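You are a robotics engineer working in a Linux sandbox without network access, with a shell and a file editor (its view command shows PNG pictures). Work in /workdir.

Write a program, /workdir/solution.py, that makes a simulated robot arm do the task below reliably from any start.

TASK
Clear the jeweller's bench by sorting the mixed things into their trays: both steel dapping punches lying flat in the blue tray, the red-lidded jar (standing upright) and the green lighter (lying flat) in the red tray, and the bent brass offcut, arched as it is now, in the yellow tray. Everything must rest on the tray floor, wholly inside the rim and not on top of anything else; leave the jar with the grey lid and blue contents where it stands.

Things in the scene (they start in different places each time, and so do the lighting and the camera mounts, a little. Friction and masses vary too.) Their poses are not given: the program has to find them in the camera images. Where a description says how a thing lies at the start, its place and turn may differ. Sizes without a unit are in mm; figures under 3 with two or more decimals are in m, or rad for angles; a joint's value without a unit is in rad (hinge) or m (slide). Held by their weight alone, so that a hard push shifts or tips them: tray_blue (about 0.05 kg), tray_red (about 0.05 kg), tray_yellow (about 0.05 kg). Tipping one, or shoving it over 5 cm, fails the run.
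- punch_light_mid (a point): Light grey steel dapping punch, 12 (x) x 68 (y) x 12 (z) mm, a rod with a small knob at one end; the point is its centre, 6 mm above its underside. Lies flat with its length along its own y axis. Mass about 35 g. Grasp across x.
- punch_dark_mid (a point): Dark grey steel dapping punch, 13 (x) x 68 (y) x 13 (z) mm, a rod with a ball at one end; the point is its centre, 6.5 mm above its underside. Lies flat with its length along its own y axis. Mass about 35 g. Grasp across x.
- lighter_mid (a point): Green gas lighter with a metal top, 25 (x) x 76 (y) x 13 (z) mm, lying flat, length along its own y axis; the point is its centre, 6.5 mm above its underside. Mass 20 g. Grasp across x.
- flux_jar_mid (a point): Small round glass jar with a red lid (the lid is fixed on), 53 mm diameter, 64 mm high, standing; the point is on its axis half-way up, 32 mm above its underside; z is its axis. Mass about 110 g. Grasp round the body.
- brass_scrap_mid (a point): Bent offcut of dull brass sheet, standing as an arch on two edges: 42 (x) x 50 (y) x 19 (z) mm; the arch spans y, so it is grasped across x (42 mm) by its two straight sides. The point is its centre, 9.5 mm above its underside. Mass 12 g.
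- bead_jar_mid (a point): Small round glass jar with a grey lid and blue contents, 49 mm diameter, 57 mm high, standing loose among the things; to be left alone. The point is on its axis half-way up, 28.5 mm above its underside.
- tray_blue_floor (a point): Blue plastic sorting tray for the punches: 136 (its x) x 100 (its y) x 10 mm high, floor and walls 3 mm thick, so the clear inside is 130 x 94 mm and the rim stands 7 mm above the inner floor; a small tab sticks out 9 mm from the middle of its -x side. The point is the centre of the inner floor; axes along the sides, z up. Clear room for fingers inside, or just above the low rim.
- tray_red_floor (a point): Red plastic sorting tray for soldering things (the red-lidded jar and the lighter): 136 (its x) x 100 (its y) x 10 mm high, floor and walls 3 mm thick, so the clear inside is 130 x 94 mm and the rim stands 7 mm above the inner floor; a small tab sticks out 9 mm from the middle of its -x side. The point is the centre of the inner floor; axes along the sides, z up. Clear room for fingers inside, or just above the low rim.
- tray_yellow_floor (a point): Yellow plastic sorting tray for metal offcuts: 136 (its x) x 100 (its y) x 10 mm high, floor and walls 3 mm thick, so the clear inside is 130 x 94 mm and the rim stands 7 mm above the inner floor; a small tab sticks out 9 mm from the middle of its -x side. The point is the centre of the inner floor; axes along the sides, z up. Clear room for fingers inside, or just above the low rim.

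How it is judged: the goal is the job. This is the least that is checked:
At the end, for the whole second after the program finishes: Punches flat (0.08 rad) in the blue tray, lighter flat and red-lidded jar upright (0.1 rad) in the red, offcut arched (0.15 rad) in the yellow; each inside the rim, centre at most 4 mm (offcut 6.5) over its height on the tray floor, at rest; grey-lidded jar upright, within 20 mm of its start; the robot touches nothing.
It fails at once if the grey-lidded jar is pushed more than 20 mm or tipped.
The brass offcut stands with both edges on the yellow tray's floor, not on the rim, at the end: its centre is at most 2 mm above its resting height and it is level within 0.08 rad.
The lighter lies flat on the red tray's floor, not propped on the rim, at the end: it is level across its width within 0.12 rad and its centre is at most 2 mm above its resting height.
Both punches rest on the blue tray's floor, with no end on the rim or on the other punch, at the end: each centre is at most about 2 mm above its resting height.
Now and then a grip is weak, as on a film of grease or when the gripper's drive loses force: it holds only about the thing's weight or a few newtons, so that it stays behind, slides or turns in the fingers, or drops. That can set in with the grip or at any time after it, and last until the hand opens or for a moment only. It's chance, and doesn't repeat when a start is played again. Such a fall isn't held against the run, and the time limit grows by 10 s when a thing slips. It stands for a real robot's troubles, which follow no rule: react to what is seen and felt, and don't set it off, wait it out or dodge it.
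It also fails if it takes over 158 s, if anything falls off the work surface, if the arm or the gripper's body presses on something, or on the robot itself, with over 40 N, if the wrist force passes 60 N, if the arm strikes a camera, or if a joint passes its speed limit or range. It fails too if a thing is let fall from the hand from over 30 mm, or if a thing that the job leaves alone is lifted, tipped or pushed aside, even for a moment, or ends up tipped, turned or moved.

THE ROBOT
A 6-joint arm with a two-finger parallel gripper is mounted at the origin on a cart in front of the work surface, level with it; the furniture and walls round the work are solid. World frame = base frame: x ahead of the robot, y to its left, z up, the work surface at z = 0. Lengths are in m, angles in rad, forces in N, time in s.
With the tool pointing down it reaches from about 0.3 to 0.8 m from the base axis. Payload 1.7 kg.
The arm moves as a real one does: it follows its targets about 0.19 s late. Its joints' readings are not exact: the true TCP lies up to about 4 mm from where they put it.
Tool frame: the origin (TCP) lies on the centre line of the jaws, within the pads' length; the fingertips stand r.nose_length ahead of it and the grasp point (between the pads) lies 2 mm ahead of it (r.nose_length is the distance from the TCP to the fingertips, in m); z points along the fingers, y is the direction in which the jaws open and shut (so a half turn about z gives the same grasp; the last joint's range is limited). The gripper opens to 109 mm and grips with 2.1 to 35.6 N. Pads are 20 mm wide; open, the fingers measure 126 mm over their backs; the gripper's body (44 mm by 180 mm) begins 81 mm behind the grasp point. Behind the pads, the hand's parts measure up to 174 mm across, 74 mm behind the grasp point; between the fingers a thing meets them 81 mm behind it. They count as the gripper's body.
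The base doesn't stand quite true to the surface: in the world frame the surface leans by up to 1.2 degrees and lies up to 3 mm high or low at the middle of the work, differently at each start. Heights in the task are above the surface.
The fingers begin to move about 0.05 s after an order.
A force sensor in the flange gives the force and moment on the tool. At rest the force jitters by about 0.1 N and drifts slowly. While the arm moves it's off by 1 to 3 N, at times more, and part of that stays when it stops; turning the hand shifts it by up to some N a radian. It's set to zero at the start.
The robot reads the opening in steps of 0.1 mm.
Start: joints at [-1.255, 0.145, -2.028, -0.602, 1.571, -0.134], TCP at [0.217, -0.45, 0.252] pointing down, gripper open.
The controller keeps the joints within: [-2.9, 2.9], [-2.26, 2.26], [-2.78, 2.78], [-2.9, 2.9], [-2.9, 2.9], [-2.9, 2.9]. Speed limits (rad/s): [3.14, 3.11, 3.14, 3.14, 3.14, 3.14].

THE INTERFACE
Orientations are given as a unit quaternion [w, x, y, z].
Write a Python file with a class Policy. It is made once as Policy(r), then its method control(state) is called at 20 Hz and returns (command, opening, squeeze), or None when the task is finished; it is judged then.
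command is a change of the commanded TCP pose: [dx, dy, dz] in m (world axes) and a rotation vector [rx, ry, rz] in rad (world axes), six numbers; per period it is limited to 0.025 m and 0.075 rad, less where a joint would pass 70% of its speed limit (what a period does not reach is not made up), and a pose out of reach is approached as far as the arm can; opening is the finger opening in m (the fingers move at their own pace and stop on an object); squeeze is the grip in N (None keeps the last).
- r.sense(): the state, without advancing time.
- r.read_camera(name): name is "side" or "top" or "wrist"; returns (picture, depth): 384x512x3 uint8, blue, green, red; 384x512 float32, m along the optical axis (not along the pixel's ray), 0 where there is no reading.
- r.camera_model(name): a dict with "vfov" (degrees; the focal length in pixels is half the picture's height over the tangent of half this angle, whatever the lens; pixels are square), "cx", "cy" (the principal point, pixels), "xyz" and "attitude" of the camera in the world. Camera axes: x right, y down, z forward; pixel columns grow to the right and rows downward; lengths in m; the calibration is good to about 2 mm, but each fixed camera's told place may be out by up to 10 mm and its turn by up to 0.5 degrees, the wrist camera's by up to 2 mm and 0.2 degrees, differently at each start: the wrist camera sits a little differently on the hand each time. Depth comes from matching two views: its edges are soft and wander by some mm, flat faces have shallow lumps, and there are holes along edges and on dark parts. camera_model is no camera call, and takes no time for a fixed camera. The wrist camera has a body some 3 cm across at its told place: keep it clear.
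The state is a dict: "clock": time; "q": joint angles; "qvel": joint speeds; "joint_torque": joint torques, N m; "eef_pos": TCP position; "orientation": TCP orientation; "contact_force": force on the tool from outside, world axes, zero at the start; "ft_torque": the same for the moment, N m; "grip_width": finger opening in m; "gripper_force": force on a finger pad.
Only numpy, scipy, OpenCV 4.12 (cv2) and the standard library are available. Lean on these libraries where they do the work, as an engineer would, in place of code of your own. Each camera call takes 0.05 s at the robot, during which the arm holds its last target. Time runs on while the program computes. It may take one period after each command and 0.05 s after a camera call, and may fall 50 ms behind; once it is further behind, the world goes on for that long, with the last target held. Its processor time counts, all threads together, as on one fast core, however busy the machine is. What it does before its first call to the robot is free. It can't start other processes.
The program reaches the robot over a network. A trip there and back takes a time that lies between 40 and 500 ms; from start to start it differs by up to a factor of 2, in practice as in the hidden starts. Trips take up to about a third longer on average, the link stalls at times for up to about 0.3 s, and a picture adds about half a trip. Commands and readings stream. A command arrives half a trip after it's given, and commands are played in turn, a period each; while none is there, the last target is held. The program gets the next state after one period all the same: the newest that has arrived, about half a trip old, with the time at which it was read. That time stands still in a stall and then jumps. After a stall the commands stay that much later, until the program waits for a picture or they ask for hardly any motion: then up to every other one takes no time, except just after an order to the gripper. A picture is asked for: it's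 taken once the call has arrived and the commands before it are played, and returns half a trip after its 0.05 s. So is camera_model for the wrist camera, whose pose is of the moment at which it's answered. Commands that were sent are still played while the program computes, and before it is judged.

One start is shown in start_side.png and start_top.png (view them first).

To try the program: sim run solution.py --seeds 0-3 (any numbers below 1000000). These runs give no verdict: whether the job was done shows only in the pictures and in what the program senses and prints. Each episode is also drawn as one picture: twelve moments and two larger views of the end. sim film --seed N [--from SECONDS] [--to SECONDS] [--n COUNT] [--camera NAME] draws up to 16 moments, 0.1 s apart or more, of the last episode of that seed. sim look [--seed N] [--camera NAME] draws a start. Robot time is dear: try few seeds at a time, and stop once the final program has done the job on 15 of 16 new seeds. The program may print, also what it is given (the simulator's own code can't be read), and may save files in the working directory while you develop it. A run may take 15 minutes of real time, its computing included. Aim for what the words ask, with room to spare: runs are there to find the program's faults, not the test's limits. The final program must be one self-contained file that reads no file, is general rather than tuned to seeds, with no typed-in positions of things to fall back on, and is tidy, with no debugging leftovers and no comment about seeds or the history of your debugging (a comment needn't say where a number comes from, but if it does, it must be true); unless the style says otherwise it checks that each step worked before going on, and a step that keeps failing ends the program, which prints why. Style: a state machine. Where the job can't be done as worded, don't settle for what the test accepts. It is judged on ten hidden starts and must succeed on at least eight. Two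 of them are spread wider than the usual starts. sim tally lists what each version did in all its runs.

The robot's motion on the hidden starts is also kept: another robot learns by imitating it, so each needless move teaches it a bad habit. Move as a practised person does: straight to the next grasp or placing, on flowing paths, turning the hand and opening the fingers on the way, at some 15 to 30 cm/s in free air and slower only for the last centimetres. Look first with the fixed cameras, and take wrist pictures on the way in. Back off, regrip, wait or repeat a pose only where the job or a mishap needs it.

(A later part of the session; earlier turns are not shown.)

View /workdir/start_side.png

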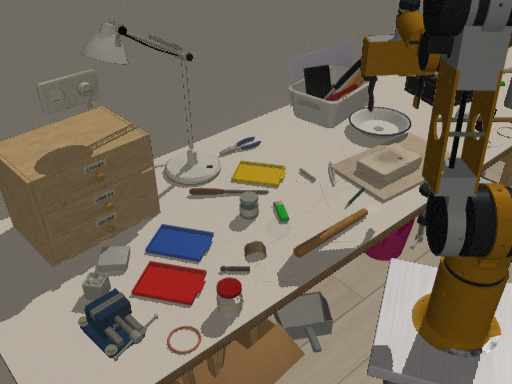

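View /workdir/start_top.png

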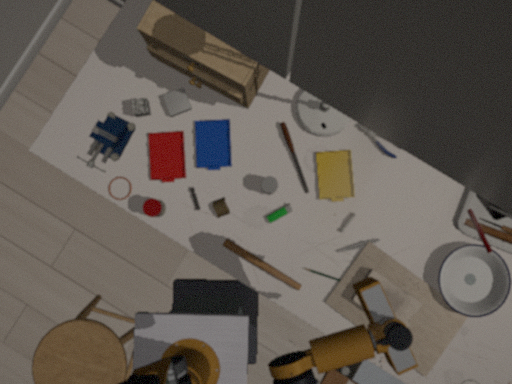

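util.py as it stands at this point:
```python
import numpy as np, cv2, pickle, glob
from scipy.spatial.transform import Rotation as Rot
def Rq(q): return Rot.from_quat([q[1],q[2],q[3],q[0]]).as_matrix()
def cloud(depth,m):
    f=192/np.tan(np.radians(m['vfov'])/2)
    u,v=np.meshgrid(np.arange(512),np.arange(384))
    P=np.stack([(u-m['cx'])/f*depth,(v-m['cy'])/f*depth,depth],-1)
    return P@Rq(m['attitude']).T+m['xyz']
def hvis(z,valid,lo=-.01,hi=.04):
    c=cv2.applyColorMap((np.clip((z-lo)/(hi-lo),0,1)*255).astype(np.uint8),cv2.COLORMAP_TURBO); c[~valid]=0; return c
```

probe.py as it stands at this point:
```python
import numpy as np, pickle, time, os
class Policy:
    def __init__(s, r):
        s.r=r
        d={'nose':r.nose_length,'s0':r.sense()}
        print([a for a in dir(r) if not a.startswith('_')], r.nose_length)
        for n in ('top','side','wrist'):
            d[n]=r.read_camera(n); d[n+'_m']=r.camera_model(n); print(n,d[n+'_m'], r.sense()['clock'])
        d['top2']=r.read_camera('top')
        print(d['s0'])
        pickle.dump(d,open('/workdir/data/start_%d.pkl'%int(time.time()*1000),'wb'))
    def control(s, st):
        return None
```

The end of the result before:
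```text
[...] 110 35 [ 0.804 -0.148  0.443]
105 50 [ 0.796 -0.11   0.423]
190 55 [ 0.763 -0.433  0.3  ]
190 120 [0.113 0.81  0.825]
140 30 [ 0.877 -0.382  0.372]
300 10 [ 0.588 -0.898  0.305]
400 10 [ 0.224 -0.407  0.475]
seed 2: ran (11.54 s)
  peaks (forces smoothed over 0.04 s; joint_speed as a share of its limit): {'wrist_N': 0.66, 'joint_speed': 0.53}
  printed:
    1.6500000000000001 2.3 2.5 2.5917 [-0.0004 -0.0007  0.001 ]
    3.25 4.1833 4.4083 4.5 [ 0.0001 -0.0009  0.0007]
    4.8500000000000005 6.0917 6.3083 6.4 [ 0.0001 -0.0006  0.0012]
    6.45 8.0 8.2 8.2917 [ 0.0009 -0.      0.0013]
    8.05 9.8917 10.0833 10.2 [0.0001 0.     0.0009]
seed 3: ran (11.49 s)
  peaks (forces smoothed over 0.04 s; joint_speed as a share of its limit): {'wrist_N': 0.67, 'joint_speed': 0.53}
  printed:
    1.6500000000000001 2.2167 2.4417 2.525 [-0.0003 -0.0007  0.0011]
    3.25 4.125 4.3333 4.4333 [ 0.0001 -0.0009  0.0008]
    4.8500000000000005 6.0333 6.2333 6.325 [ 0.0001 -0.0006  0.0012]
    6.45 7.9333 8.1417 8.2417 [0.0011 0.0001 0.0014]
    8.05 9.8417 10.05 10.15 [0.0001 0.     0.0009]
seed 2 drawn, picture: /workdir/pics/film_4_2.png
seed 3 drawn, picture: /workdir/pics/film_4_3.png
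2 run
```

```bash
cd /workdir; cat > v2.py <<'E'
from util import *
d=pickle.load(open(sorted(glob.glob('data/survey*'))[0],'rb'))
rows=[]
for (im,dp),m,a,b,c,p in d['pics']:
    P=cloud(dp,m); rows.append(np.hstack([im,hvis(P[...,2],dp>0,-.01,.03)]))
rows.append(np.hstack([d['top'][0],d['side'][0]]))
cv2.imwrite('m.png',np.hstack([np.vstack(rows[:3]),np.vstack(rows[3:])]))
np.set_printoptions(suppress=True,linewidth=200)
for st,p,o in d['log'][:80]: print(round(st['clock'],3),p.round(4),st['eef_pos'].round(4),o,round(st['grip_width'],4),st['contact_force'].round(2),st['q'].round(2))
E
python3 v2.py
```

View /workdir/m.png

View /workdir/pics/film_4_2.png

```text
0.617 [ 0.2173 -0.4498  0.2517] [ 0.2173 -0.4499  0.252 ] 0.109 0.1088 [-0.07 -0.21  0.15] [-1.25  0.14 -2.03 -0.6   1.57 -0.13]
0.667 [ 0.2182 -0.4493  0.2514] [ 0.2173 -0.4499  0.252 ] 0.109 0.1088 [0.1  0.11 0.02] [-1.25  0.14 -2.03 -0.6   1.57 -0.13]
0.708 [ 0.2207 -0.4478  0.2508] [ 0.2173 -0.4499  0.2521] 0.109 0.1088 [ 0.11 -0.23 -0.23] [-1.25  0.14 -2.03 -0.6   1.57 -0.13]
0.758 [ 0.2248 -0.4454  0.2498] [ 0.2173 -0.4499  0.2521] 0.109 0.1088 [ 0.1  -0.19 -0.27] [-1.25  0.14 -2.03 -0.6   1.57 -0.13]
0.817 [ 0.2302 -0.4422  0.2484] [ 0.2173 -0.4499  0.2521] 0.109 0.1088 [-0.04 -0.37  0.07] [-1.25  0.14 -2.03 -0.6   1.57 -0.13]
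0.867 [ 0.2369 -0.4383  0.2467] [ 0.2173 -0.4499  0.252 ] 0.109 0.1088 [ 0.07 -0.14 -0.08] [-1.25  0.14 -2.03 -0.6   1.57 -0.13]
0.917 [ 0.2447 -0.4336  0.2447] [ 0.2178 -0.4496  0.2521] 0.109 0.1088 [-0.76 -0.01 -0.44] [-1.25  0.14 -2.03 -0.6   1.57 -0.13]
0.967 [ 0.2535 -0.4285  0.2424] [ 0.2195 -0.4488  0.2521] 0.109 0.1088 [-0.69 -0.39 -0.43] [-1.25  0.14 -2.03 -0.6   1.57 -0.13]
1.008 [ 0.2631 -0.4228  0.24  ] [ 0.222  -0.4476  0.2521] 0.109 0.1088 [-0.72 -0.47 -0.51] [-1.24  0.14 -2.03 -0.6   1.57 -0.13]
1.067 [ 0.2733 -0.4167  0.2374] [ 0.2273 -0.4449  0.2517] 0.109 0.1088 [-0.84 -0.37 -0.55] [-1.23  0.14 -2.03 -0.61  1.57 -0.14]
1.117 [ 0.2842 -0.4103  0.2346] [ 0.2332 -0.4415  0.2509] 0.109 0.1088 [ 0.   -0.28 -0.8 ] [-1.22  0.14 -2.04 -0.62  1.57 -0.14]
1.167 [ 0.2954 -0.4036  0.2317] [ 0.2403 -0.4373  0.2496] 0.109 0.1088 [-0.65  0.32 -0.34] [-1.2   0.15 -2.04 -0.62  1.57 -0.14]
1.217 [ 0.307  -0.3968  0.2288] [ 0.2482 -0.4326  0.2476] 0.109 0.1088 [-1.09 -0.6  -0.41] [-1.18  0.15 -2.05 -0.63  1.57 -0.14]
1.267 [ 0.3186 -0.3899  0.2258] [ 0.257  -0.4275  0.2453] 0.109 0.1088 [-0.56 -0.01  0.3 ] [-1.16  0.15 -2.05 -0.64  1.57 -0.14]
1.317 [ 0.3303 -0.383   0.2229] [ 0.2666 -0.4219  0.2429] 0.109 0.1088 [-1.01 -0.34  0.09] [-1.14  0.16 -2.06 -0.65  1.57 -0.15]
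1.367 [ 0.3418 -0.3762  0.2199] [ 0.2768 -0.416   0.2403] 0.109 0.1088 [-1.17 -0.77  1.16] [-1.12  0.17 -2.06 -0.66  1.57 -0.15]
1.408 [ 0.3531 -0.3695  0.217 ] [ 0.2857 -0.4108  0.238 ] 0.109 0.1088 [-0.15 -0.57 -0.88] [-1.1   0.17 -2.06 -0.67  1.57 -0.15]
1.458 [ 0.3639 -0.3631  0.2143] [ 0.2967 -0.4043  0.2352] 0.109 0.1088 [ 0.07 -0.5  -0.11] [-1.07  0.18 -2.06 -0.68  1.57 -0.15]
1.508 [ 0.3742 -0.3571  0.2117] [ 0.308  -0.3977  0.2324] 0.109 0.1088 [-1.06 -0.92 -0.95] [-1.04  0.19 -2.06 -0.69  1.57 -0.16]
1.55 [ 0.3838 -0.3514  0.2092] [ 0.3175 -0.3919  0.2298] 0.109 0.1088 [-0.22 -1.24 -0.13] [-1.02  0.2  -2.06 -0.7   1.57 -0.16]
1.608 [ 0.3926 -0.3462  0.207 ] [ 0.3304 -0.3834  0.2256] 0.109 0.1088 [-1.04 -0.75  1.24] [-0.99  0.21 -2.06 -0.71  1.57 -0.16]
1.667 [ 0.4004 -0.3416  0.205 ] [ 0.3428 -0.3745  0.2208] 0.109 0.1088 [-1.22 -0.02 -0.29] [-0.96  0.22 -2.06 -0.72  1.57 -0.16]
1.7 [ 0.4071 -0.3376  0.2033] [ 0.3498 -0.3697  0.2183] 0.109 0.1088 [-0.34  0.04  0.52] [-0.94  0.23 -2.06 -0.72  1.57 -0.17]
1.758 [ 0.4125 -0.3344  0.2019] [ 0.362  -0.3621  0.2148] 0.109 0.1088 [-0.42 -0.36  0.42] [-0.92  0.25 -2.06 -0.73  1.57 -0.17]
1.817 [ 0.4166 -0.332   0.2009] [ 0.3736 -0.3552  0.2119] 0.109 0.1088 [-0.4  -0.08 -0.42] [-0.89  0.26 -2.05 -0.74  1.57 -0.17]
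1.867 [ 0.4191 -0.3305  0.2002] [ 0.3829 -0.3497  0.2095] 0.109 0.1088 [-0.2  -0.32 -0.62] [-0.87  0.27 -2.04 -0.75  1.57 -0.18]
1.917 [ 0.42 -0.33  0.2 ] [ 0.3912 -0.3447  0.2073] 0.109 0.1088 [-0.22 -0.48 -0.87] [-0.85  0.28 -2.04 -0.75  1.57 -0.18]
1.958 [ 0.42 -0.33  0.2 ] [ 0.3974 -0.3409  0.2057] 0.109 0.1088 [ 0.25 -0.67 -0.57] [-0.84  0.29 -2.03 -0.75  1.57 -0.18]
2.008 [ 0.42 -0.33  0.2 ] [ 0.4039 -0.337   0.204 ] 0.109 0.1088 [-0.71  0.7  -0.67] [-0.82  0.3  -2.03 -0.76  1.57 -0.18]
2.058 [ 0.42 -0.33  0.2 ] [ 0.4093 -0.3342  0.2027] 0.109 0.1088 [-0.77  0.49 -0.25] [-0.81  0.31 -2.02 -0.76  1.57 -0.19]
2.108 [ 0.42 -0.33  0.2 ] [ 0.4133 -0.3323  0.2019] 0.109 0.1088 [-1.03  0.22 -0.  ] [-0.8   0.32 -2.02 -0.76  1.57 -0.19]
2.158 [ 0.42 -0.33  0.2 ] [ 0.416  -0.3312  0.2013] 0.109 0.1088 [-0.87  0.09 -0.28] [-0.8   0.32 -2.01 -0.76  1.57 -0.19]
2.217 [ 0.42 -0.33  0.2 ] [ 0.4177 -0.3306  0.201 ] 0.109 0.1088 [-0.84  0.14 -0.36] [-0.8   0.32 -2.01 -0.77  1.57 -0.19]
2.567 [ 0.4201 -0.329   0.2   ] [ 0.4197 -0.3306  0.201 ] 0.07 0.1088 [-0.98  0.14 -0.5 ] [-0.79  0.33 -2.01 -0.77  1.57 -0.19]
2.625 [ 0.4205 -0.3261  0.2   ] [ 0.4198 -0.3306  0.201 ] 0.07 0.1088 [-0.57  0.19 -0.47] [-0.79  0.33 -2.01 -0.77  1.57 -0.19]
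2.675 [ 0.4211 -0.3215  0.2   ] [ 0.4199 -0.3306  0.2009] 0.07 0.1082 [-0.95  0.02 -0.36] [-0.79  0.33 -2.01 -0.77  1.57 -0.19]
2.725 [ 0.4219 -0.3153  0.2   ] [ 0.42   -0.3305  0.2009] 0.07 0.1035 [-0.96  0.27 -0.49] [-0.79  0.33 -2.01 -0.77  1.57 -0.19]
2.775 [ 0.4229 -0.3078  0.2   ] [ 0.4203 -0.3302  0.201 ] 0.07 0.0967 [-0.92 -0.18 -0.29] [-0.79  0.33 -2.01 -0.77  1.57 -0.19]
2.817 [ 0.4241 -0.2989  0.2   ] [ 0.4208 -0.3297  0.2011] 0.07 0.0905 [-1.09 -0.39 -0.16] [-0.79  0.33 -2.01 -0.77  1.57 -0.19]
2.875 [ 0.4254 -0.289   0.2   ] [ 0.422  -0.328   0.2011] 0.07 0.0815 [-0.62 -1.48 -0.11] [-0.79  0.33 -2.01 -0.77  1.57 -0.2 ]
2.917 [ 0.4268 -0.2781  0.2   ] [ 0.4224 -0.325   0.2004] 0.07 0.0754 [-0.75 -0.62 -0.87] [-0.78  0.33 -2.01 -0.77  1.57 -0.2 ]
2.975 [ 0.4283 -0.2664  0.2   ] [ 0.4227 -0.3185  0.1994] 0.07 0.0716 [-0.59 -1.18 -0.9 ] [-0.77  0.32 -2.03 -0.77  1.57 -0.21]
3.025 [ 0.4299 -0.2541  0.2   ] [ 0.4233 -0.3114  0.1992] 0.07 0.0706 [-0.83 -1.19 -0.29] [-0.76  0.31 -2.04 -0.78  1.57 -0.21]
3.067 [ 0.4316 -0.2413  0.2   ] [ 0.4241 -0.3046  0.1995] 0.07 0.0703 [-1.23 -1.27  0.07] [-0.75  0.3  -2.05 -0.78  1.57 -0.22]
3.108 [ 0.4333 -0.2282  0.2   ] [ 0.4251 -0.2971  0.1999] 0.07 0.0701 [-1.46 -0.09 -1.05] [-0.74  0.29 -2.06 -0.79  1.57 -0.23]
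3.175 [ 0.435 -0.215  0.2  ] [ 0.4269 -0.2837  0.2006] 0.07 0.07 [-1.    0.56 -0.67] [-0.72  0.28 -2.08 -0.79  1.57 -0.24]
3.225 [ 0.4367 -0.2018  0.2   ] [ 0.4285 -0.2728  0.2009] 0.07 0.07 [-0.71 -1.24 -0.16] [-0.7   0.27 -2.1  -0.8   1.57 -0.25]
3.275 [ 0.4384 -0.1887  0.2   ] [ 0.4301 -0.2611  0.201 ] 0.07 0.07 [-0.65  0.19 -0.65] [-0.68  0.26 -2.11 -0.8   1.57 -0.26]
3.325 [ 0.4401 -0.1759  0.2   ] [ 0.4317 -0.2489  0.2011] 0.07 0.07 [-0.54 -0.73 -0.05] [-0.66  0.25 -2.13 -0.81  1.57 -0.27]
3.367 [ 0.4417 -0.1636  0.2   ] [ 0.4331 -0.2386  0.2011] 0.07 0.07 [-1.29 -0.7  -0.99] [-0.64  0.24 -2.14 -0.81  1.57 -0.28]
3.417 [ 0.4432 -0.1519  0.2   ] [ 0.4347 -0.2263  0.2012] 0.07 0.07 [-1.04 -0.06 -0.18] [-0.62  0.23 -2.16 -0.82  1.57 -0.29]
3.467 [ 0.4446 -0.141   0.2   ] [ 0.4364 -0.2139  0.2013] 0.07 0.07 [-1.14 -0.24 -0.53] [-0.59  0.22 -2.17 -0.82  1.57 -0.3 ]
3.525 [ 0.4459 -0.1311  0.2   ] [ 0.4383 -0.1992  0.2013] 0.07 0.07 [-1.1  -0.14 -0.52] [-0.57  0.21 -2.18 -0.82  1.57 -0.31]
3.567 [ 0.4471 -0.1222  0.2   ] [ 0.4397 -0.1887  0.2013] 0.07 0.07 [-1.71 -0.02  0.32] [-0.55  0.2  -2.19 -0.83  1.57 -0.32]
3.617 [ 0.4481 -0.1147  0.2   ] [ 0.4413 -0.1763  0.2013] 0.07 0.07 [-0.87 -0.35 -0.71] [-0.52  0.19 -2.2  -0.83  1.57 -0.32]
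3.675 [ 0.4489 -0.1085  0.2   ] [ 0.443  -0.1623  0.2014] 0.07 0.07 [-1.1  -0.15 -0.35] [-0.49  0.18 -2.21 -0.83  1.57 -0.33]
3.725 [ 0.4495 -0.1039  0.2   ] [ 0.4445 -0.1511  0.2014] 0.07 0.07 [-0.52  0.51  0.19] [-0.47  0.18 -2.22 -0.83  1.57 -0.34]
3.767 [ 0.4499 -0.101   0.2   ] [ 0.4455 -0.1423  0.2014] 0.07 0.07 [-0.45  0.1   0.24] [-0.45  0.17 -2.23 -0.83  1.57 -0.34]
3.817 [ 0.45 -0.1   0.2 ] [ 0.4467 -0.1325  0.2014] 0.07 0.07 [0.12 0.22 0.15] [-0.43  0.17 -2.23 -0.84  1.57 -0.35]
3.875 [ 0.45 -0.1   0.2 ] [ 0.4479 -0.1226  0.2014] 0.07 0.07 [-1.1   0.12 -0.46] [-0.41  0.17 -2.24 -0.84  1.57 -0.35]
3.908 [ 0.45 -0.1   0.2 ] [ 0.4485 -0.1177  0.2014] 0.07 0.07 [-0.85  0.8  -0.22] [-0.4   0.16 -2.24 -0.84  1.57 -0.36]
3.975 [ 0.45 -0.1   0.2 ] [ 0.4494 -0.1098  0.2013] 0.07 0.07 [-1.06 -0.27  0.25] [-0.38  0.16 -2.24 -0.84  1.57 -0.36]
4.025 [ 0.45 -0.1   0.2 ] [ 0.4498 -0.1058  0.2012] 0.07 0.07 [-0.91 -0.2  -0.29] [-0.38  0.16 -2.25 -0.84  1.57 -0.36]
4.075 [ 0.45 -0.1   0.2 ] [ 0.45   -0.1034  0.2011] 0.07 0.07 [-1.57 -0.09 -0.05] [-0.37  0.16 -2.25 -0.84  1.57 -0.36]
4.125 [ 0.45 -0.1   0.2 ] [ 0.4501 -0.1021  0.201 ] 0.07 0.07 [-1.18 -0.29 -0.05] [-0.37  0.16 -2.25 -0.84  1.57 -0.36]
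4.483 [ 0.4502 -0.0994  0.1997] [ 0.4501 -0.1008  0.2008] 0.04 0.07 [-1.22 -0.32 -0.04] [-0.37  0.16 -2.25 -0.84  1.57 -0.37]
4.525 [ 0.4508 -0.0975  0.1987] [ 0.4501 -0.1007  0.2008] 0.04 0.07 [-1.3  -0.68  0.29] [-0.37  0.16 -2.25 -0.84  1.57 -0.37]
4.575 [ 0.4518 -0.0945  0.1971] [ 0.4501 -0.1007  0.2008] 0.04 0.0697 [-1.29 -0.15 -0.17] [-0.37  0.16 -2.25 -0.84  1.57 -0.37]
4.633 [ 0.4532 -0.0904  0.1949] [ 0.4501 -0.1005  0.2008] 0.04 0.0648 [-1.41 -0.39 -0.24] [-0.37  0.16 -2.25 -0.84  1.57 -0.37]
4.683 [ 0.4548 -0.0855  0.1923] [ 0.4503 -0.1002  0.2009] 0.04 0.0579 [-1.15 -0.39 -0.2 ] [-0.36  0.16 -2.25 -0.84  1.57 -0.37]
4.733 [ 0.4568 -0.0797  0.1892] [ 0.4507 -0.0995  0.2012] 0.04 0.0504 [-1.41 -0.45 -0.34] [-0.36  0.16 -2.25 -0.84  1.57 -0.36]
4.783 [ 0.4589 -0.0732  0.1857] [ 0.4515 -0.098   0.2015] 0.04 0.0439 [-1.22 -1.01 -0.03] [-0.36  0.16 -2.25 -0.85  1.57 -0.36]
4.833 [ 0.4613 -0.0661  0.1819] [ 0.4525 -0.0957  0.2011] 0.04 0.0413 [-1.4  -0.07 -0.22] [-0.35  0.16 -2.25 -0.85  1.57 -0.35]
4.883 [ 0.4638 -0.0585  0.1779] [ 0.4538 -0.0923  0.1994] 0.04 0.0405 [-1.46 -0.41  0.17] [-0.35  0.17 -2.25 -0.86  1.57 -0.35]
4.933 [ 0.4665 -0.0505  0.1736] [ 0.4551 -0.0879  0.1967] 0.04 0.0402 [-1.17 -0.51 -0.39] [-0.34  0.18 -2.25 -0.87  1.57 -0.34]
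4.983 [ 0.4693 -0.0422  0.1692] [ 0.4567 -0.0826  0.1932] 0.04 0.04 [-1.58 -0.36 -0.45] [-0.32  0.19 -2.26 -0.88  1.57 -0.32]
5.033 [ 0.4721 -0.0336  0.1646] [ 0.4586 -0.0766  0.1894] 0.04 0.04 [-0.86 -0.44 -0.71] [-0.31  0.2  -2.26 -0.89  1.57 -0.31]
5.083 [ 0.475 -0.025  0.16 ] [ 0.4607 -0.0699  0.1853] 0.04 0.04 [-0.95 -1.13  0.04] [-0.29  0.21 -2.26 -0.91  1.57 -0.29]
5.133 [ 0.4779 -0.0164  0.1554] [ 0.4631 -0.0627  0.1812] 0.04 0.04 [-0.63 -0.64 -0.3 ] [-0.28  0.23 -2.26 -0.92  1.57 -0.28]
5.175 [ 0.4807 -0.0078  0.1508] [ 0.4651 -0.0563  0.1777] 0.04 0.04 [-1.22 -1.06 -0.27] [-0.26  0.24 -2.26 -0.93  1.57 -0.26]
```

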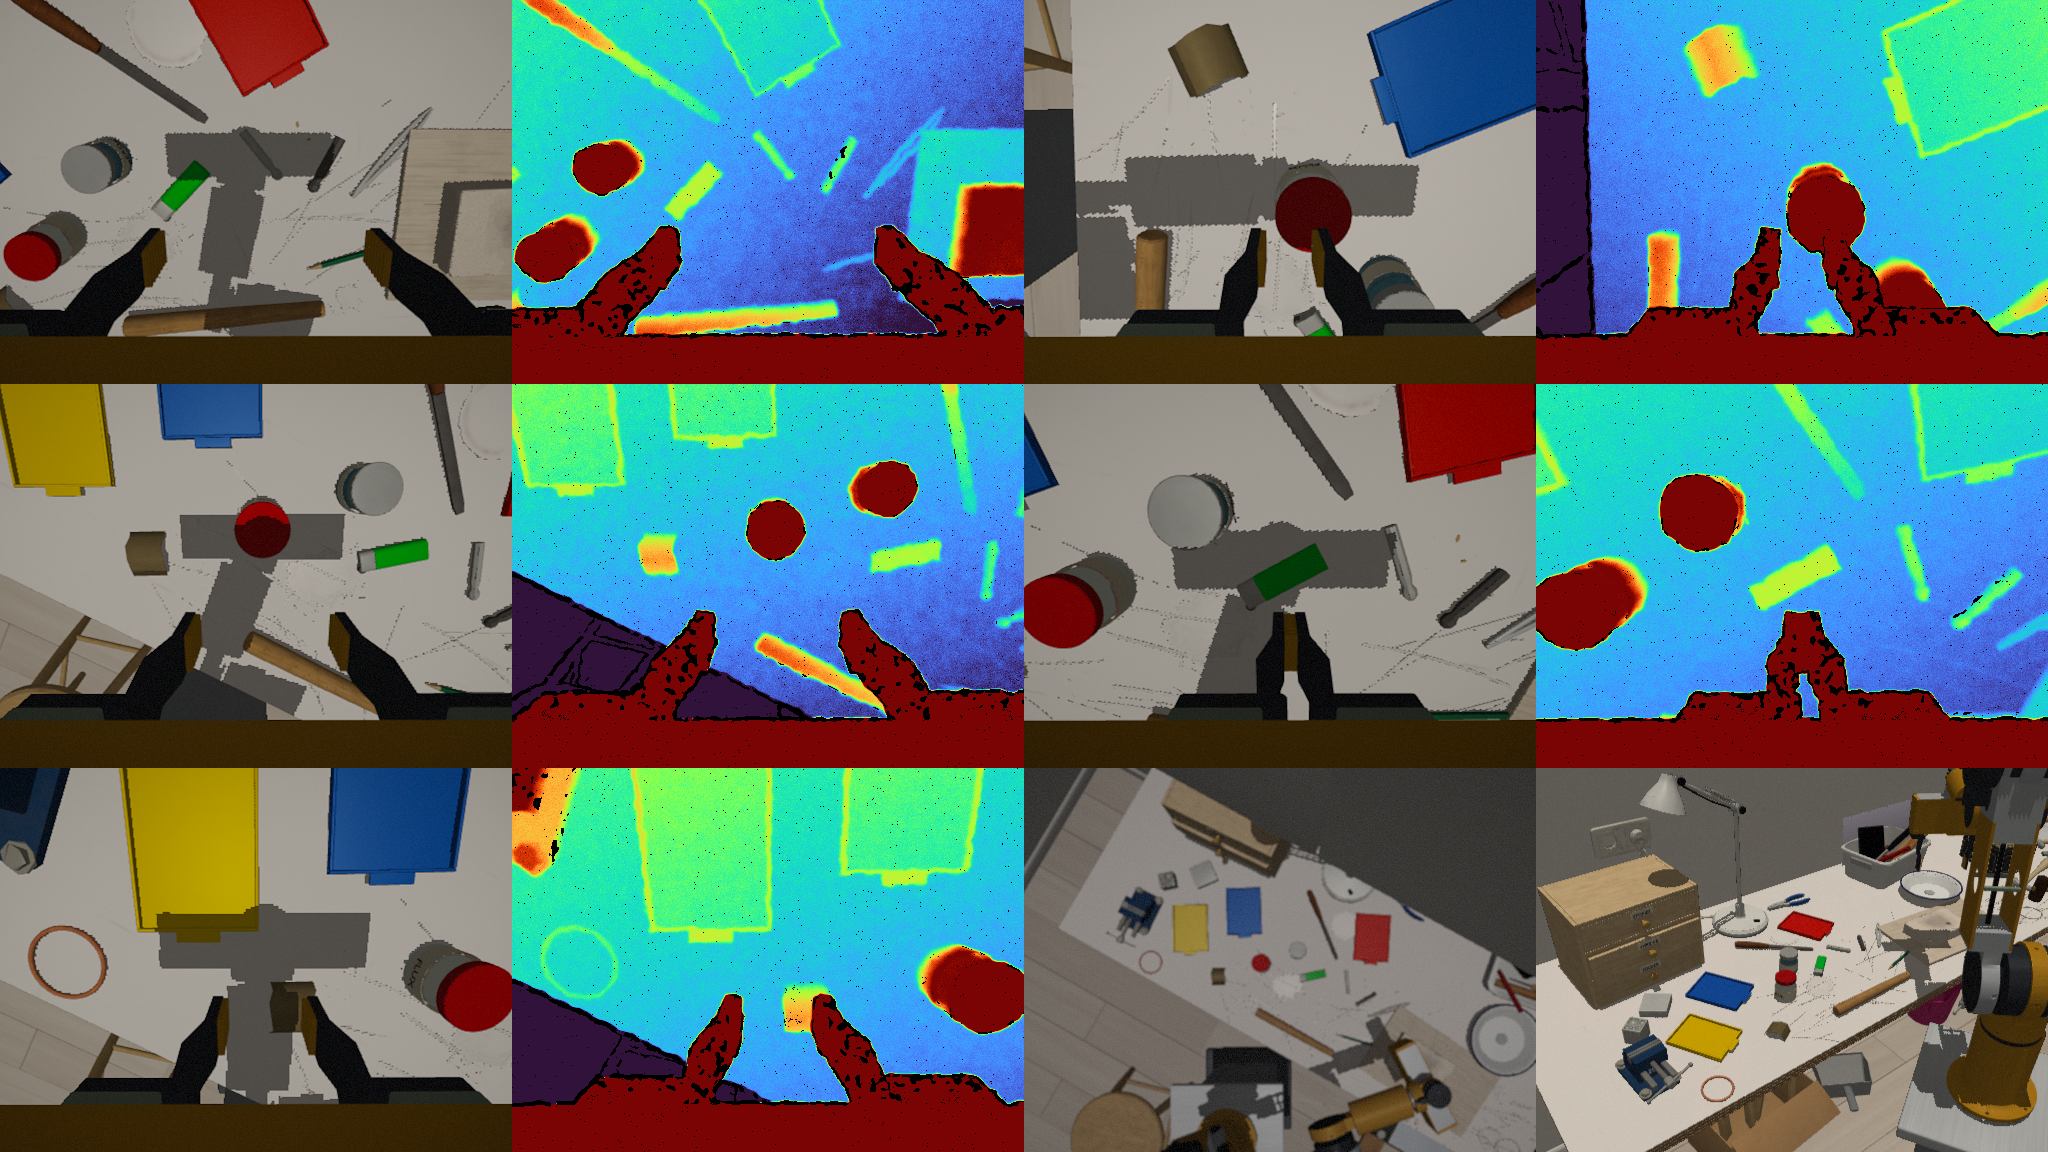

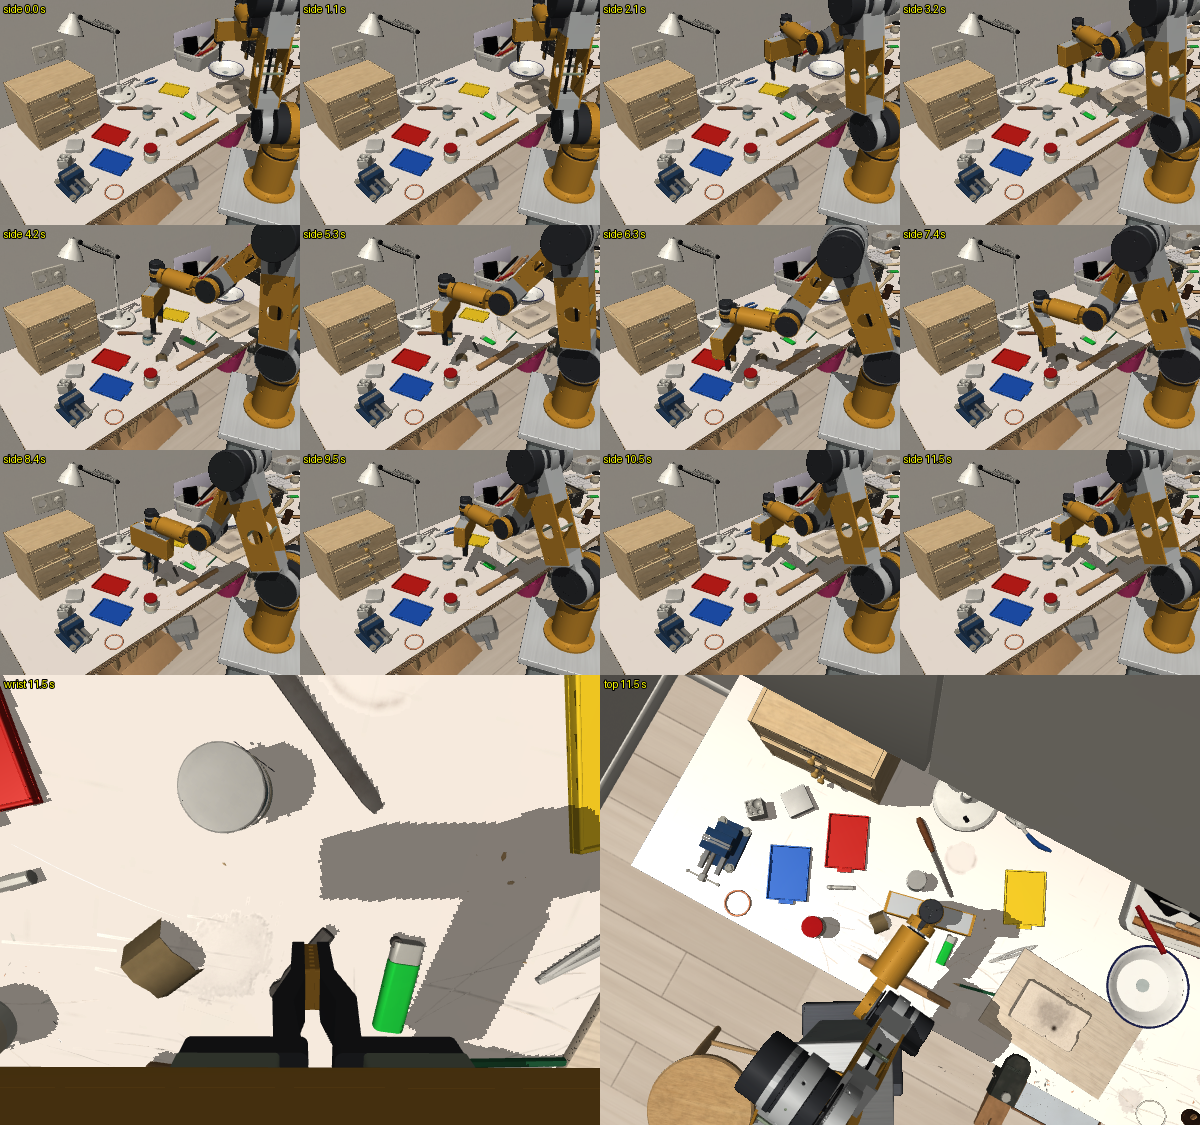

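```bash
cd /workdir; cat > v3.py <<'E'
from util import *
np.set_printoptions(suppress=True,linewidth=200,precision=4)
def plane(P,ok):
    Q=P[ok&(abs(P[...,2])<.02)][::7];A=np.c_[Q[:,:2]-[.48,-.15],np.ones(len(Q))];w=np.ones(len(Q),bool)
    for t in(.006,.003,.002,.0015,.0015):
        c=np.linalg.lstsq(A[w],Q[w,2],rcond=None)[0];w=abs(A@c-Q[:,2])<t
    return c,(A@c-Q[:,2])[w].std()
out=[]
for f in sorted(glob.glob('data/survey*')):
  d=pickle.load(open(f,'rb'));rows=[]
  for (im,dp),m,a,b,c,p in d['pics']:
    P=cloud(dp,m);k,s=plane(P,dp>0);h=P[...,2]-(k[0]*(P[...,0]-.48)+k[1]*(P[...,1]+.15)+k[2])
    R=Rq(c['orientation'])
    g=(h>.05)&(h<.07)&(im[...,2]>2.2*im[...,1].astype(float))
    print(k,round(s,5),'cam',R.T@(m['xyz']-c['eef_pos']),'lid',P[g].mean(0) if g.sum() else 0,np.median(h[g]) if g.sum() else 0)
    rows.append(hvis(h,dp>0,-.003,.003))
  out.append(np.hstack(rows[:4]))
# finger geometry
F=np.zeros((500,2048,3),np.uint8)
for n,idx in enumerate((0,4)):
    (im,dp),m,a,b,c,p=d['pics'][idx];P=cloud(dp,m);T=(P-c['eef_pos'])@Rq(c['orientation']);ok=(dp>0)&(T[...,2]<.03)
    u=(T[ok][:,1]*4000+500+n*1000).astype(int);v=(T[ok][:,2]*4000+400).astype(int);g=(u>=0)&(u<2048)&(v>=0)&(v<500)
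    F[v[g],u[g]]=hvis(T[ok][:,0][g][:,None],np.ones((g.sum(),1),bool),-.02,.03)[:,0]
for z in range(-100,30,10): cv2.line(F,(0,400+z*4),(2048,400+z*4),(70,70,70))
for n in(0,1):
  for y in range(-120,121,10): cv2.line(F,(500+n*1000+y*4,0),(500+n*1000+y*4,500),(70,70,70) if y%50 else (160,160,160))
cv2.imwrite('m.png',np.vstack(out+[F]))
E
python3 v3.py
```

View /workdir/m.png

```text
[ 0.0253  0.0058 -0.0006] 0.00069 cam [ 0.0725 -0.0046 -0.1484] lid [ 0.4916 -0.1066  0.0628] 0.06372614823171968
[ 0.0245  0.0088 -0.0013] 0.00069 cam [ 0.0725 -0.0046 -0.1484] lid [ 0.4911 -0.1023  0.0627] 0.0637789799306262
[ 0.031   0.0086 -0.0012] 0.00077 cam [ 0.0725 -0.0046 -0.1484] lid [ 0.4926 -0.0993  0.0624] 0.0634778882127792
[ 0.022   0.0095 -0.0018] 0.00067 cam [ 0.0725 -0.0046 -0.1484] lid [ 0.4892 -0.0984  0.0623] 0.06384241870853967
[ 0.0236  0.0062 -0.0001] 0.00065 cam [ 0.0725 -0.0046 -0.1484] lid [ 0.4928 -0.1077  0.0636] 0.0638605236408354
[0.0082 0.0101 0.003 ] 0.00069 cam [ 0.0725 -0.0046 -0.1484] lid 0 0
[0.0092 0.0138 0.003 ] 0.00069 cam [ 0.0725 -0.0046 -0.1484] lid [0.4368 0.0192 0.0674] 0.063148165183446
[0.0144 0.0136 0.0027] 0.00073 cam [ 0.0725 -0.0046 -0.1484] lid [0.4355 0.0263 0.0676] 0.06365963387088935
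[0.0093 0.0168 0.0018] 0.00066 cam [ 0.0725 -0.0046 -0.1484] lid [0.4354 0.0198 0.0672] 0.06329399638491406
[0.007  0.0113 0.003 ] 0.00064 cam [ 0.0725 -0.0046 -0.1484] lid 0 0
```

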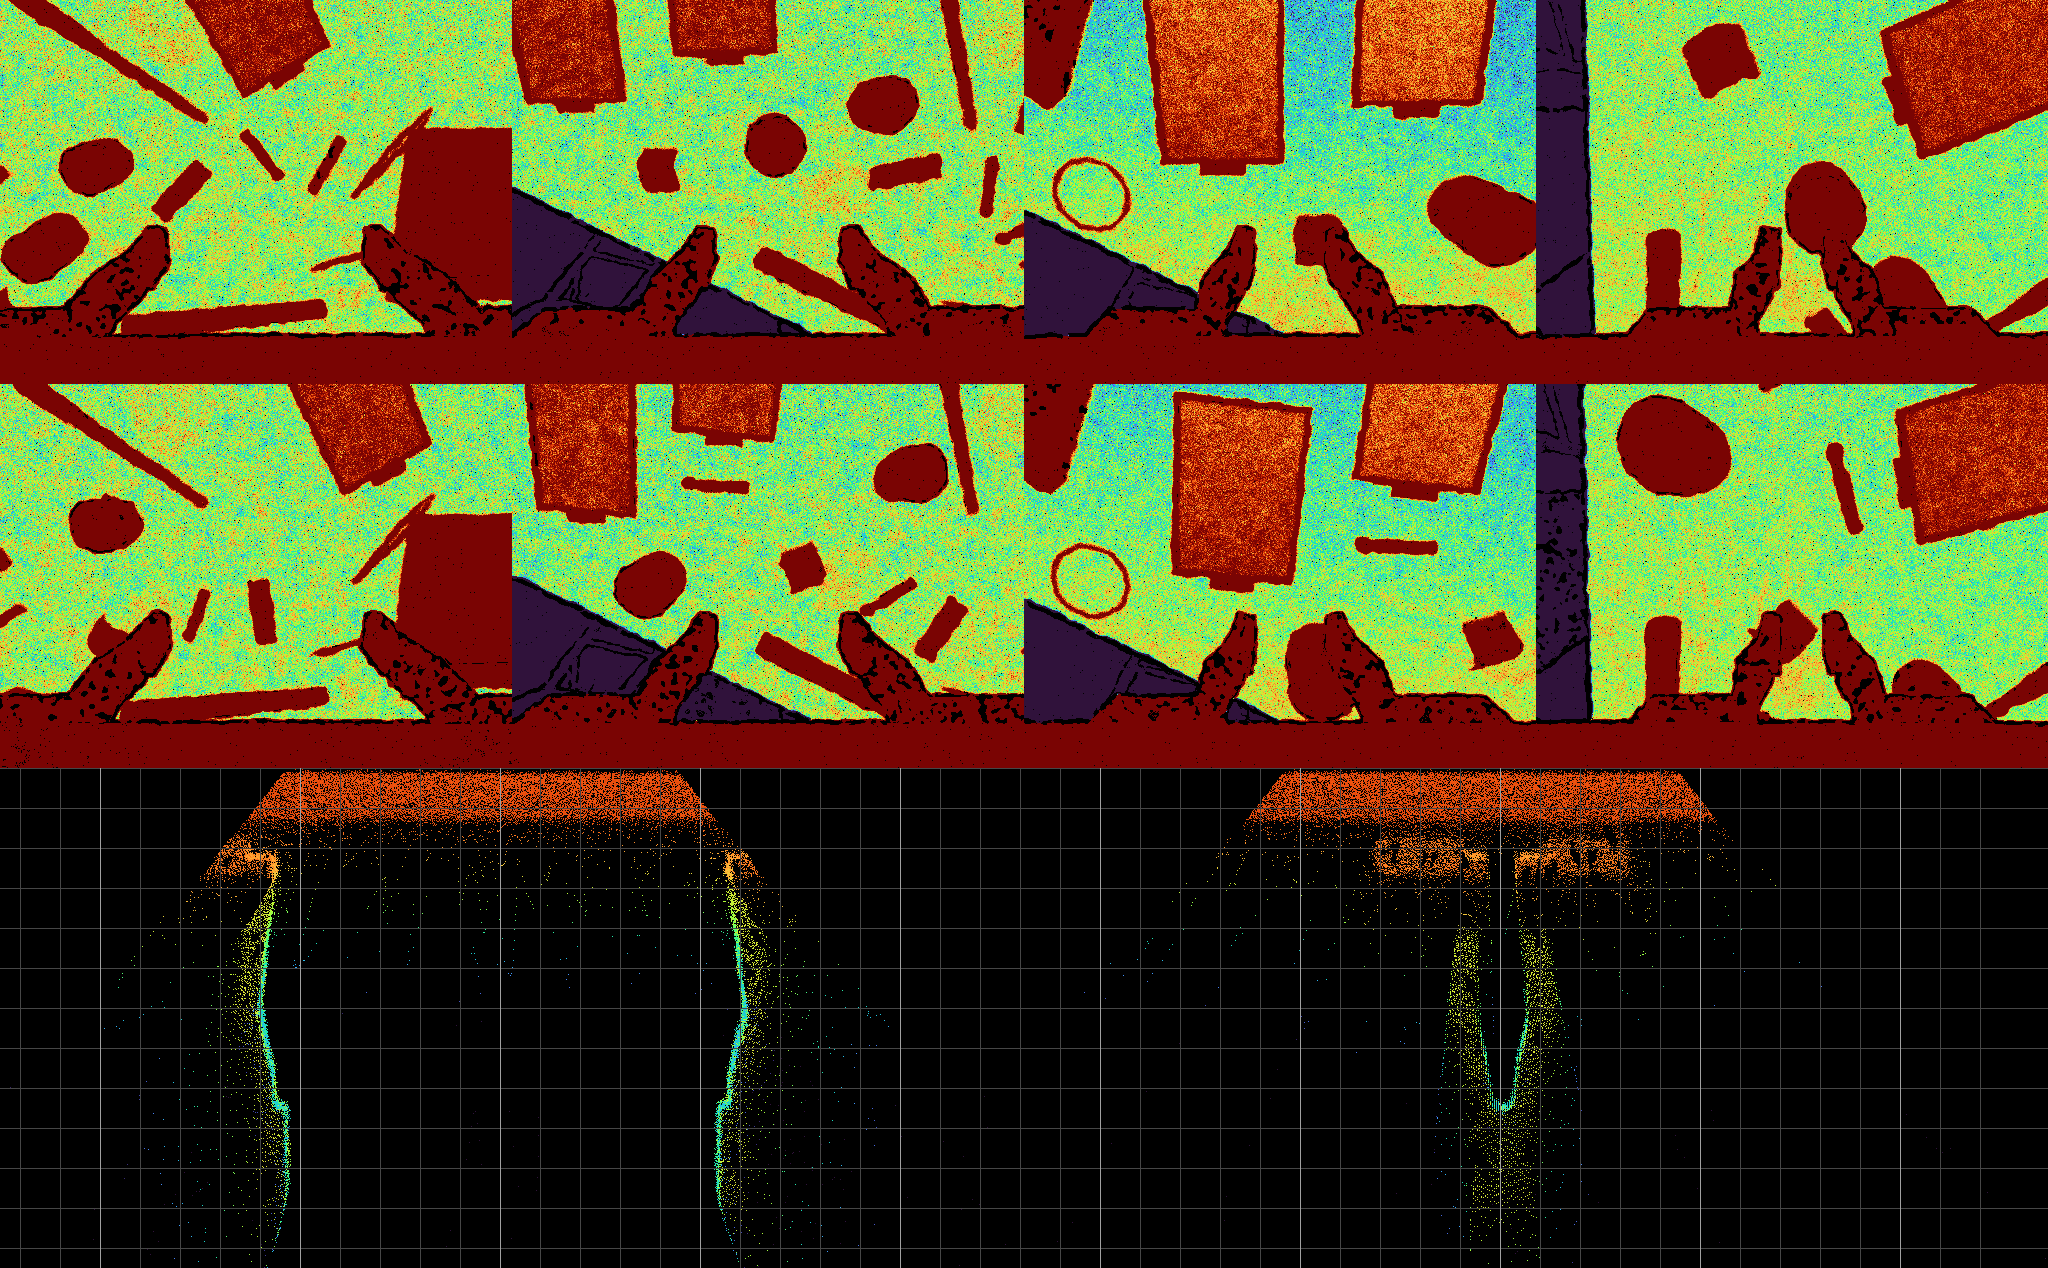

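```bash
cd /workdir; cat > probe3.py <<'E'
import numpy as np, pickle, time, cv2
from scipy.spatial.transform import Rotation as Rot
def Rq(q): return Rot.from_quat([q[1],q[2],q[3],q[0]])
def down(y): return Rot.from_euler('z',y)*Rot.from_euler('x',np.pi)
def cloud(depth,m):
    f=192/np.tan(np.radians(m['vfov'])/2)
    u,v=np.meshgrid(np.arange(512),np.arange(384))
    P=np.stack([(u-m['cx'])/f*depth,(v-m['cy'])/f*depth,depth],-1)
    return P@Rq(m['attitude']).as_matrix().T+m['xyz']
def plane(P,ok,c0):
    Q=P[ok&(abs(P[...,2])<.02)][::3];A=np.c_[Q[:,:2]-c0,np.ones(len(Q))];w=np.ones(len(Q),bool)
    for t in(.006,.003,.002,.0015,.0015):
        c=np.linalg.lstsq(A[w],Q[w,2],rcond=None)[0];w=abs(A@c-Q[:,2])<t
    return c
class Policy:
    def __init__(s, r):
        s.r=r; s.d={'s0':r.sense(),'log':[],'pics':[]}
        for n in ('top','side','wrist'):
            s.d[n]=r.read_camera(n); s.d[n+'_m']=r.camera_model(n)
        s.p=s.d['s0']['eef_pos'].copy(); s.R=Rq(s.d['s0']['orientation']); s.o=.03
        s.g=s.run()
    def move(s,p,yaw,T):
        p0=s.p.copy();R0=s.R;rv=(down(yaw)*R0.inv()).as_rotvec();n=int(T*20);a0=0
        for k in range(1,n+1):
            t=k/n;a=t*t*(3-2*t);dp=(np.array(p)-p0)*(a-a0);dr=rv*(a-a0);a0=a
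            s.p+=dp;s.R=Rot.from_rotvec(dr)*s.R
            yield np.r_[dp,dr]
    def wait(s,n):
        for _ in range(n): yield np.zeros(6)
    def pic(s):
        a=s.r.sense();im=s.r.read_camera('wrist');b=s.r.sense();m=s.r.camera_model('wrist');c=s.r.sense()
        s.d['pics'].append((im,m,a,b,c,s.p.copy()));return cloud(im[1],m),im[1]>0
    def run(s):
        yield from s.move((.45,-.2,.22),-.3,1.3); yield from s.wait(6); P,ok=s.pic()
        c0=np.array([.47,-.17]);k=plane(P,ok,c0);h=P[...,2]-(P[...,:2]-c0)@k[:2]-k[2]
        h=cv2.medianBlur(np.where(ok,h,1).astype(np.float32),5)
        D=cv2.distanceTransform((abs(h)<.0025).astype(np.uint8),cv2.DIST_L2,5)*(np.linalg.norm(P[...,:2]-c0,axis=-1)<.11)*ok
        xy=P[np.unravel_index(D.argmax(),D.shape)][:2];print('free',D.max(),xy)
        yield from s.move((*xy,.095),-.3,.9); yield from s.wait(8); P,ok=s.pic()
        k=plane(P,ok&(np.linalg.norm(P[...,:2]-xy,axis=-1)<.08),xy);print(k)
        yield from s.move((*xy,k[2]+.014+.005),-.3,.9); yield from s.wait(8)
        f0=s.st['contact_force'][2];rows=[]
        for i in range(45):
            s.p[2]-=.0003; yield np.array([0,0,-.0003,0,0,0])
            f=s.st['contact_force'][2]-f0
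            rows.append('%.1f/%.1f/%.1f'%((s.p[2]-k[2]-.014)*1e3,(s.st['eef_pos'][2]-k[2]-.014)*1e3,f))
            if f>4: break
        for i in range(6):
            yield np.zeros(6)
            rows.append('%.1f/%.1f/%.1f'%((s.p[2]-k[2]-.014)*1e3,(s.st['eef_pos'][2]-k[2]-.014)*1e3,s.st['contact_force'][2]-f0))
        print(' '.join(rows[::1]));s.d['rows']=rows
    def control(s, st):
        s.st=st;s.d['log'].append((st,s.p.copy(),s.o))
        try: c=next(s.g)
        except StopIteration:
            pickle.dump(s.d,open('/workdir/data/touch_%d.pkl'%int(time.time()*1000),'wb')); return None
        return c,s.o,10
E
sim run probe3.py --seeds 4-7; sed -i 's/print(.*$/pass/; s/; pass//' probe.py; sim run probe.py --seeds 8-19 | grep ran; ls data | wc -l
```

```text
seed 4: ran (7.87 s)
  peaks (forces smoothed over 0.04 s; joint_speed as a share of its limit): {'wrist_N': 58.73, 'joint_speed': 0.25}
  printed:
    free 55.937992 [ 0.44503519 -0.24405002]
    [-1.08632240e-02 -9.33033218e-05  1.55486130e-03]
    4.7/6.4/-0.0 4.4/6.5/0.0 4.1/6.6/-0.3 3.8/6.5/-0.1 3.5/6.2/-0.3 3.2/5.9/-0.2 2.9/5.6/-0.2 2.6/5.3/-0.2 2.3/4.8/-0.2 2.0/4.6/1.1 1.7/4.5/13.6 1.7/4.4/19.3 1.7/4.4/24.1 1.7/4.4/29.0 1.7/4.3/37.0 1.7/4.3/40.2 1.7/4.3/41.3
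seed 5: ran (8.16 s)
  peaks (forces smoothed over 0.04 s; joint_speed as a share of its limit): {'wrist_N': 35.94, 'joint_speed': 0.26}
  printed:
    free 52.9845 [ 0.55294537 -0.23409522]
    [ 0.00452195  0.01565367 -0.00044949]
    4.7/6.5/-0.1 4.4/6.6/0.1 4.1/6.6/-0.5 3.8/6.5/-0.3 3.5/6.2/0.2 3.2/5.8/0.1 2.9/5.4/0.5 2.6/5.0/0.3 2.3/4.8/0.4 2.0/4.4/0.3 1.7/4.1/0.4 1.4/3.8/0.4 1.1/3.5/0.4 0.8/3.2/0.3 0.5/2.9/0.4 0.2/2.6/0.1 -0.1/2.3/0.4 -0.4/2.0/0.3 -0.7/1.7/0.3 -1.0/1.5/4.4 -1.0/1.4/13.0 -1.0/1.4/14.6 -1.0/1.4/19.4 -1.0/1.3/22.6 -1.0/1.3/24.5 -1.0/1.3/25.0
seed 6: ran (8.42 s)
  peaks (forces smoothed over 0.04 s; joint_speed as a share of its limit): {'wrist_N': 51.84, 'joint_speed': 0.26}
  printed:
    free 52.15039 [ 0.50500582 -0.14147571]
    [-0.01083757  0.00577115  0.0061279 ]
    4.7/6.2/0.1 4.4/6.2/-0.0 4.1/6.2/0.0 3.8/6.2/0.0 3.5/6.0/0.2 3.2/5.7/0.3 2.9/5.4/0.1 2.6/5.0/0.2 2.3/4.7/0.3 2.0/4.4/0.2 1.7/4.0/0.1 1.4/3.8/0.2 1.1/3.5/-0.0 0.8/3.2/0.3 0.5/2.9/0.0 0.2/2.6/0.0 -0.1/2.3/0.3 -0.4/2.0/0.4 -0.7/1.7/0.2 -1.0/1.4/0.1 -1.3/1.1/0.6 -1.6/0.8/0.1 -1.9/0.5/0.3 -2.2/0.2/0.3 -2.5/-0.1/-0.0 -2.8/-0.4/0.1 -3.1/-0.7/-0.0 -3.4/-1.0/-0.2 -3.7/-1.3/0.1 -4.0/-1.4/10.7 -4.0/-1.5/17.7 -4.0/-1.5/21.3 -4.0/-1.5/28.9 -4.0/-1.5/33.6 -4.0/-1.5/35.4 -4.0/-1.5/36.4
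seed 7: ran (7.86 s)
  peaks (forces smoothed over 0.04 s; joint_speed as a share of its limit): {'wrist_N': 46.48, 'joint_speed': 0.26}
  printed:
    free 64.31319 [ 0.43903551 -0.27211185]
    [0.01165053 0.01739151 0.00074324]
    4.7/6.5/-0.7 4.4/6.5/-0.3 4.1/6.6/-0.2 3.8/6.3/-0.3 3.5/6.1/-0.3 3.2/5.7/-0.3 2.9/5.3/-0.3 2.6/5.0/0.1 2.3/4.7/-0.2 2.0/4.3/-0.4 1.7/4.0/-0.1 1.4/3.8/0.0 1.1/3.4/0.1 0.8/3.1/0.1 0.5/2.9/-0.0 0.2/2.6/-0.1 -0.1/2.3/0.0 -0.4/2.0/0.3 -0.7/1.6/-0.2 -1.0/1.4/0.1 -1.3/1.2/10.5 -1.3/1.2/16.8 -1.3/1.1/20.6 -1.3/1.1/27.3 -1.3/1.1/31.2 -1.3/1.1/32.8 -1.3/1.1/33.7
seed 4 drawn, picture: /workdir/pics/film_8_4.png
seed 5 drawn, picture: /workdir/pics/film_8_5.png
seed 6 drawn, picture: /workdir/pics/film_8_6.png
seed 7 drawn, picture: /workdir/pics/film_8_7.png
4 run
seed 8: ran (2.14 s)
seed 9: ran (2.05 s)
seed 10: ran (2.18 s)
seed 11: ran (2.06 s)
seed 12: ran (2.13 s)
seed 13: ran (1.97 s)
seed 14: ran (2.04 s)
seed 15: ran (2.02 s)
seed 16: ran (1.96 s)
seed 17: ran (1.86 s)
seed 18: ran (2.0 s)
seed 19: ran (2.21 s)
20
```

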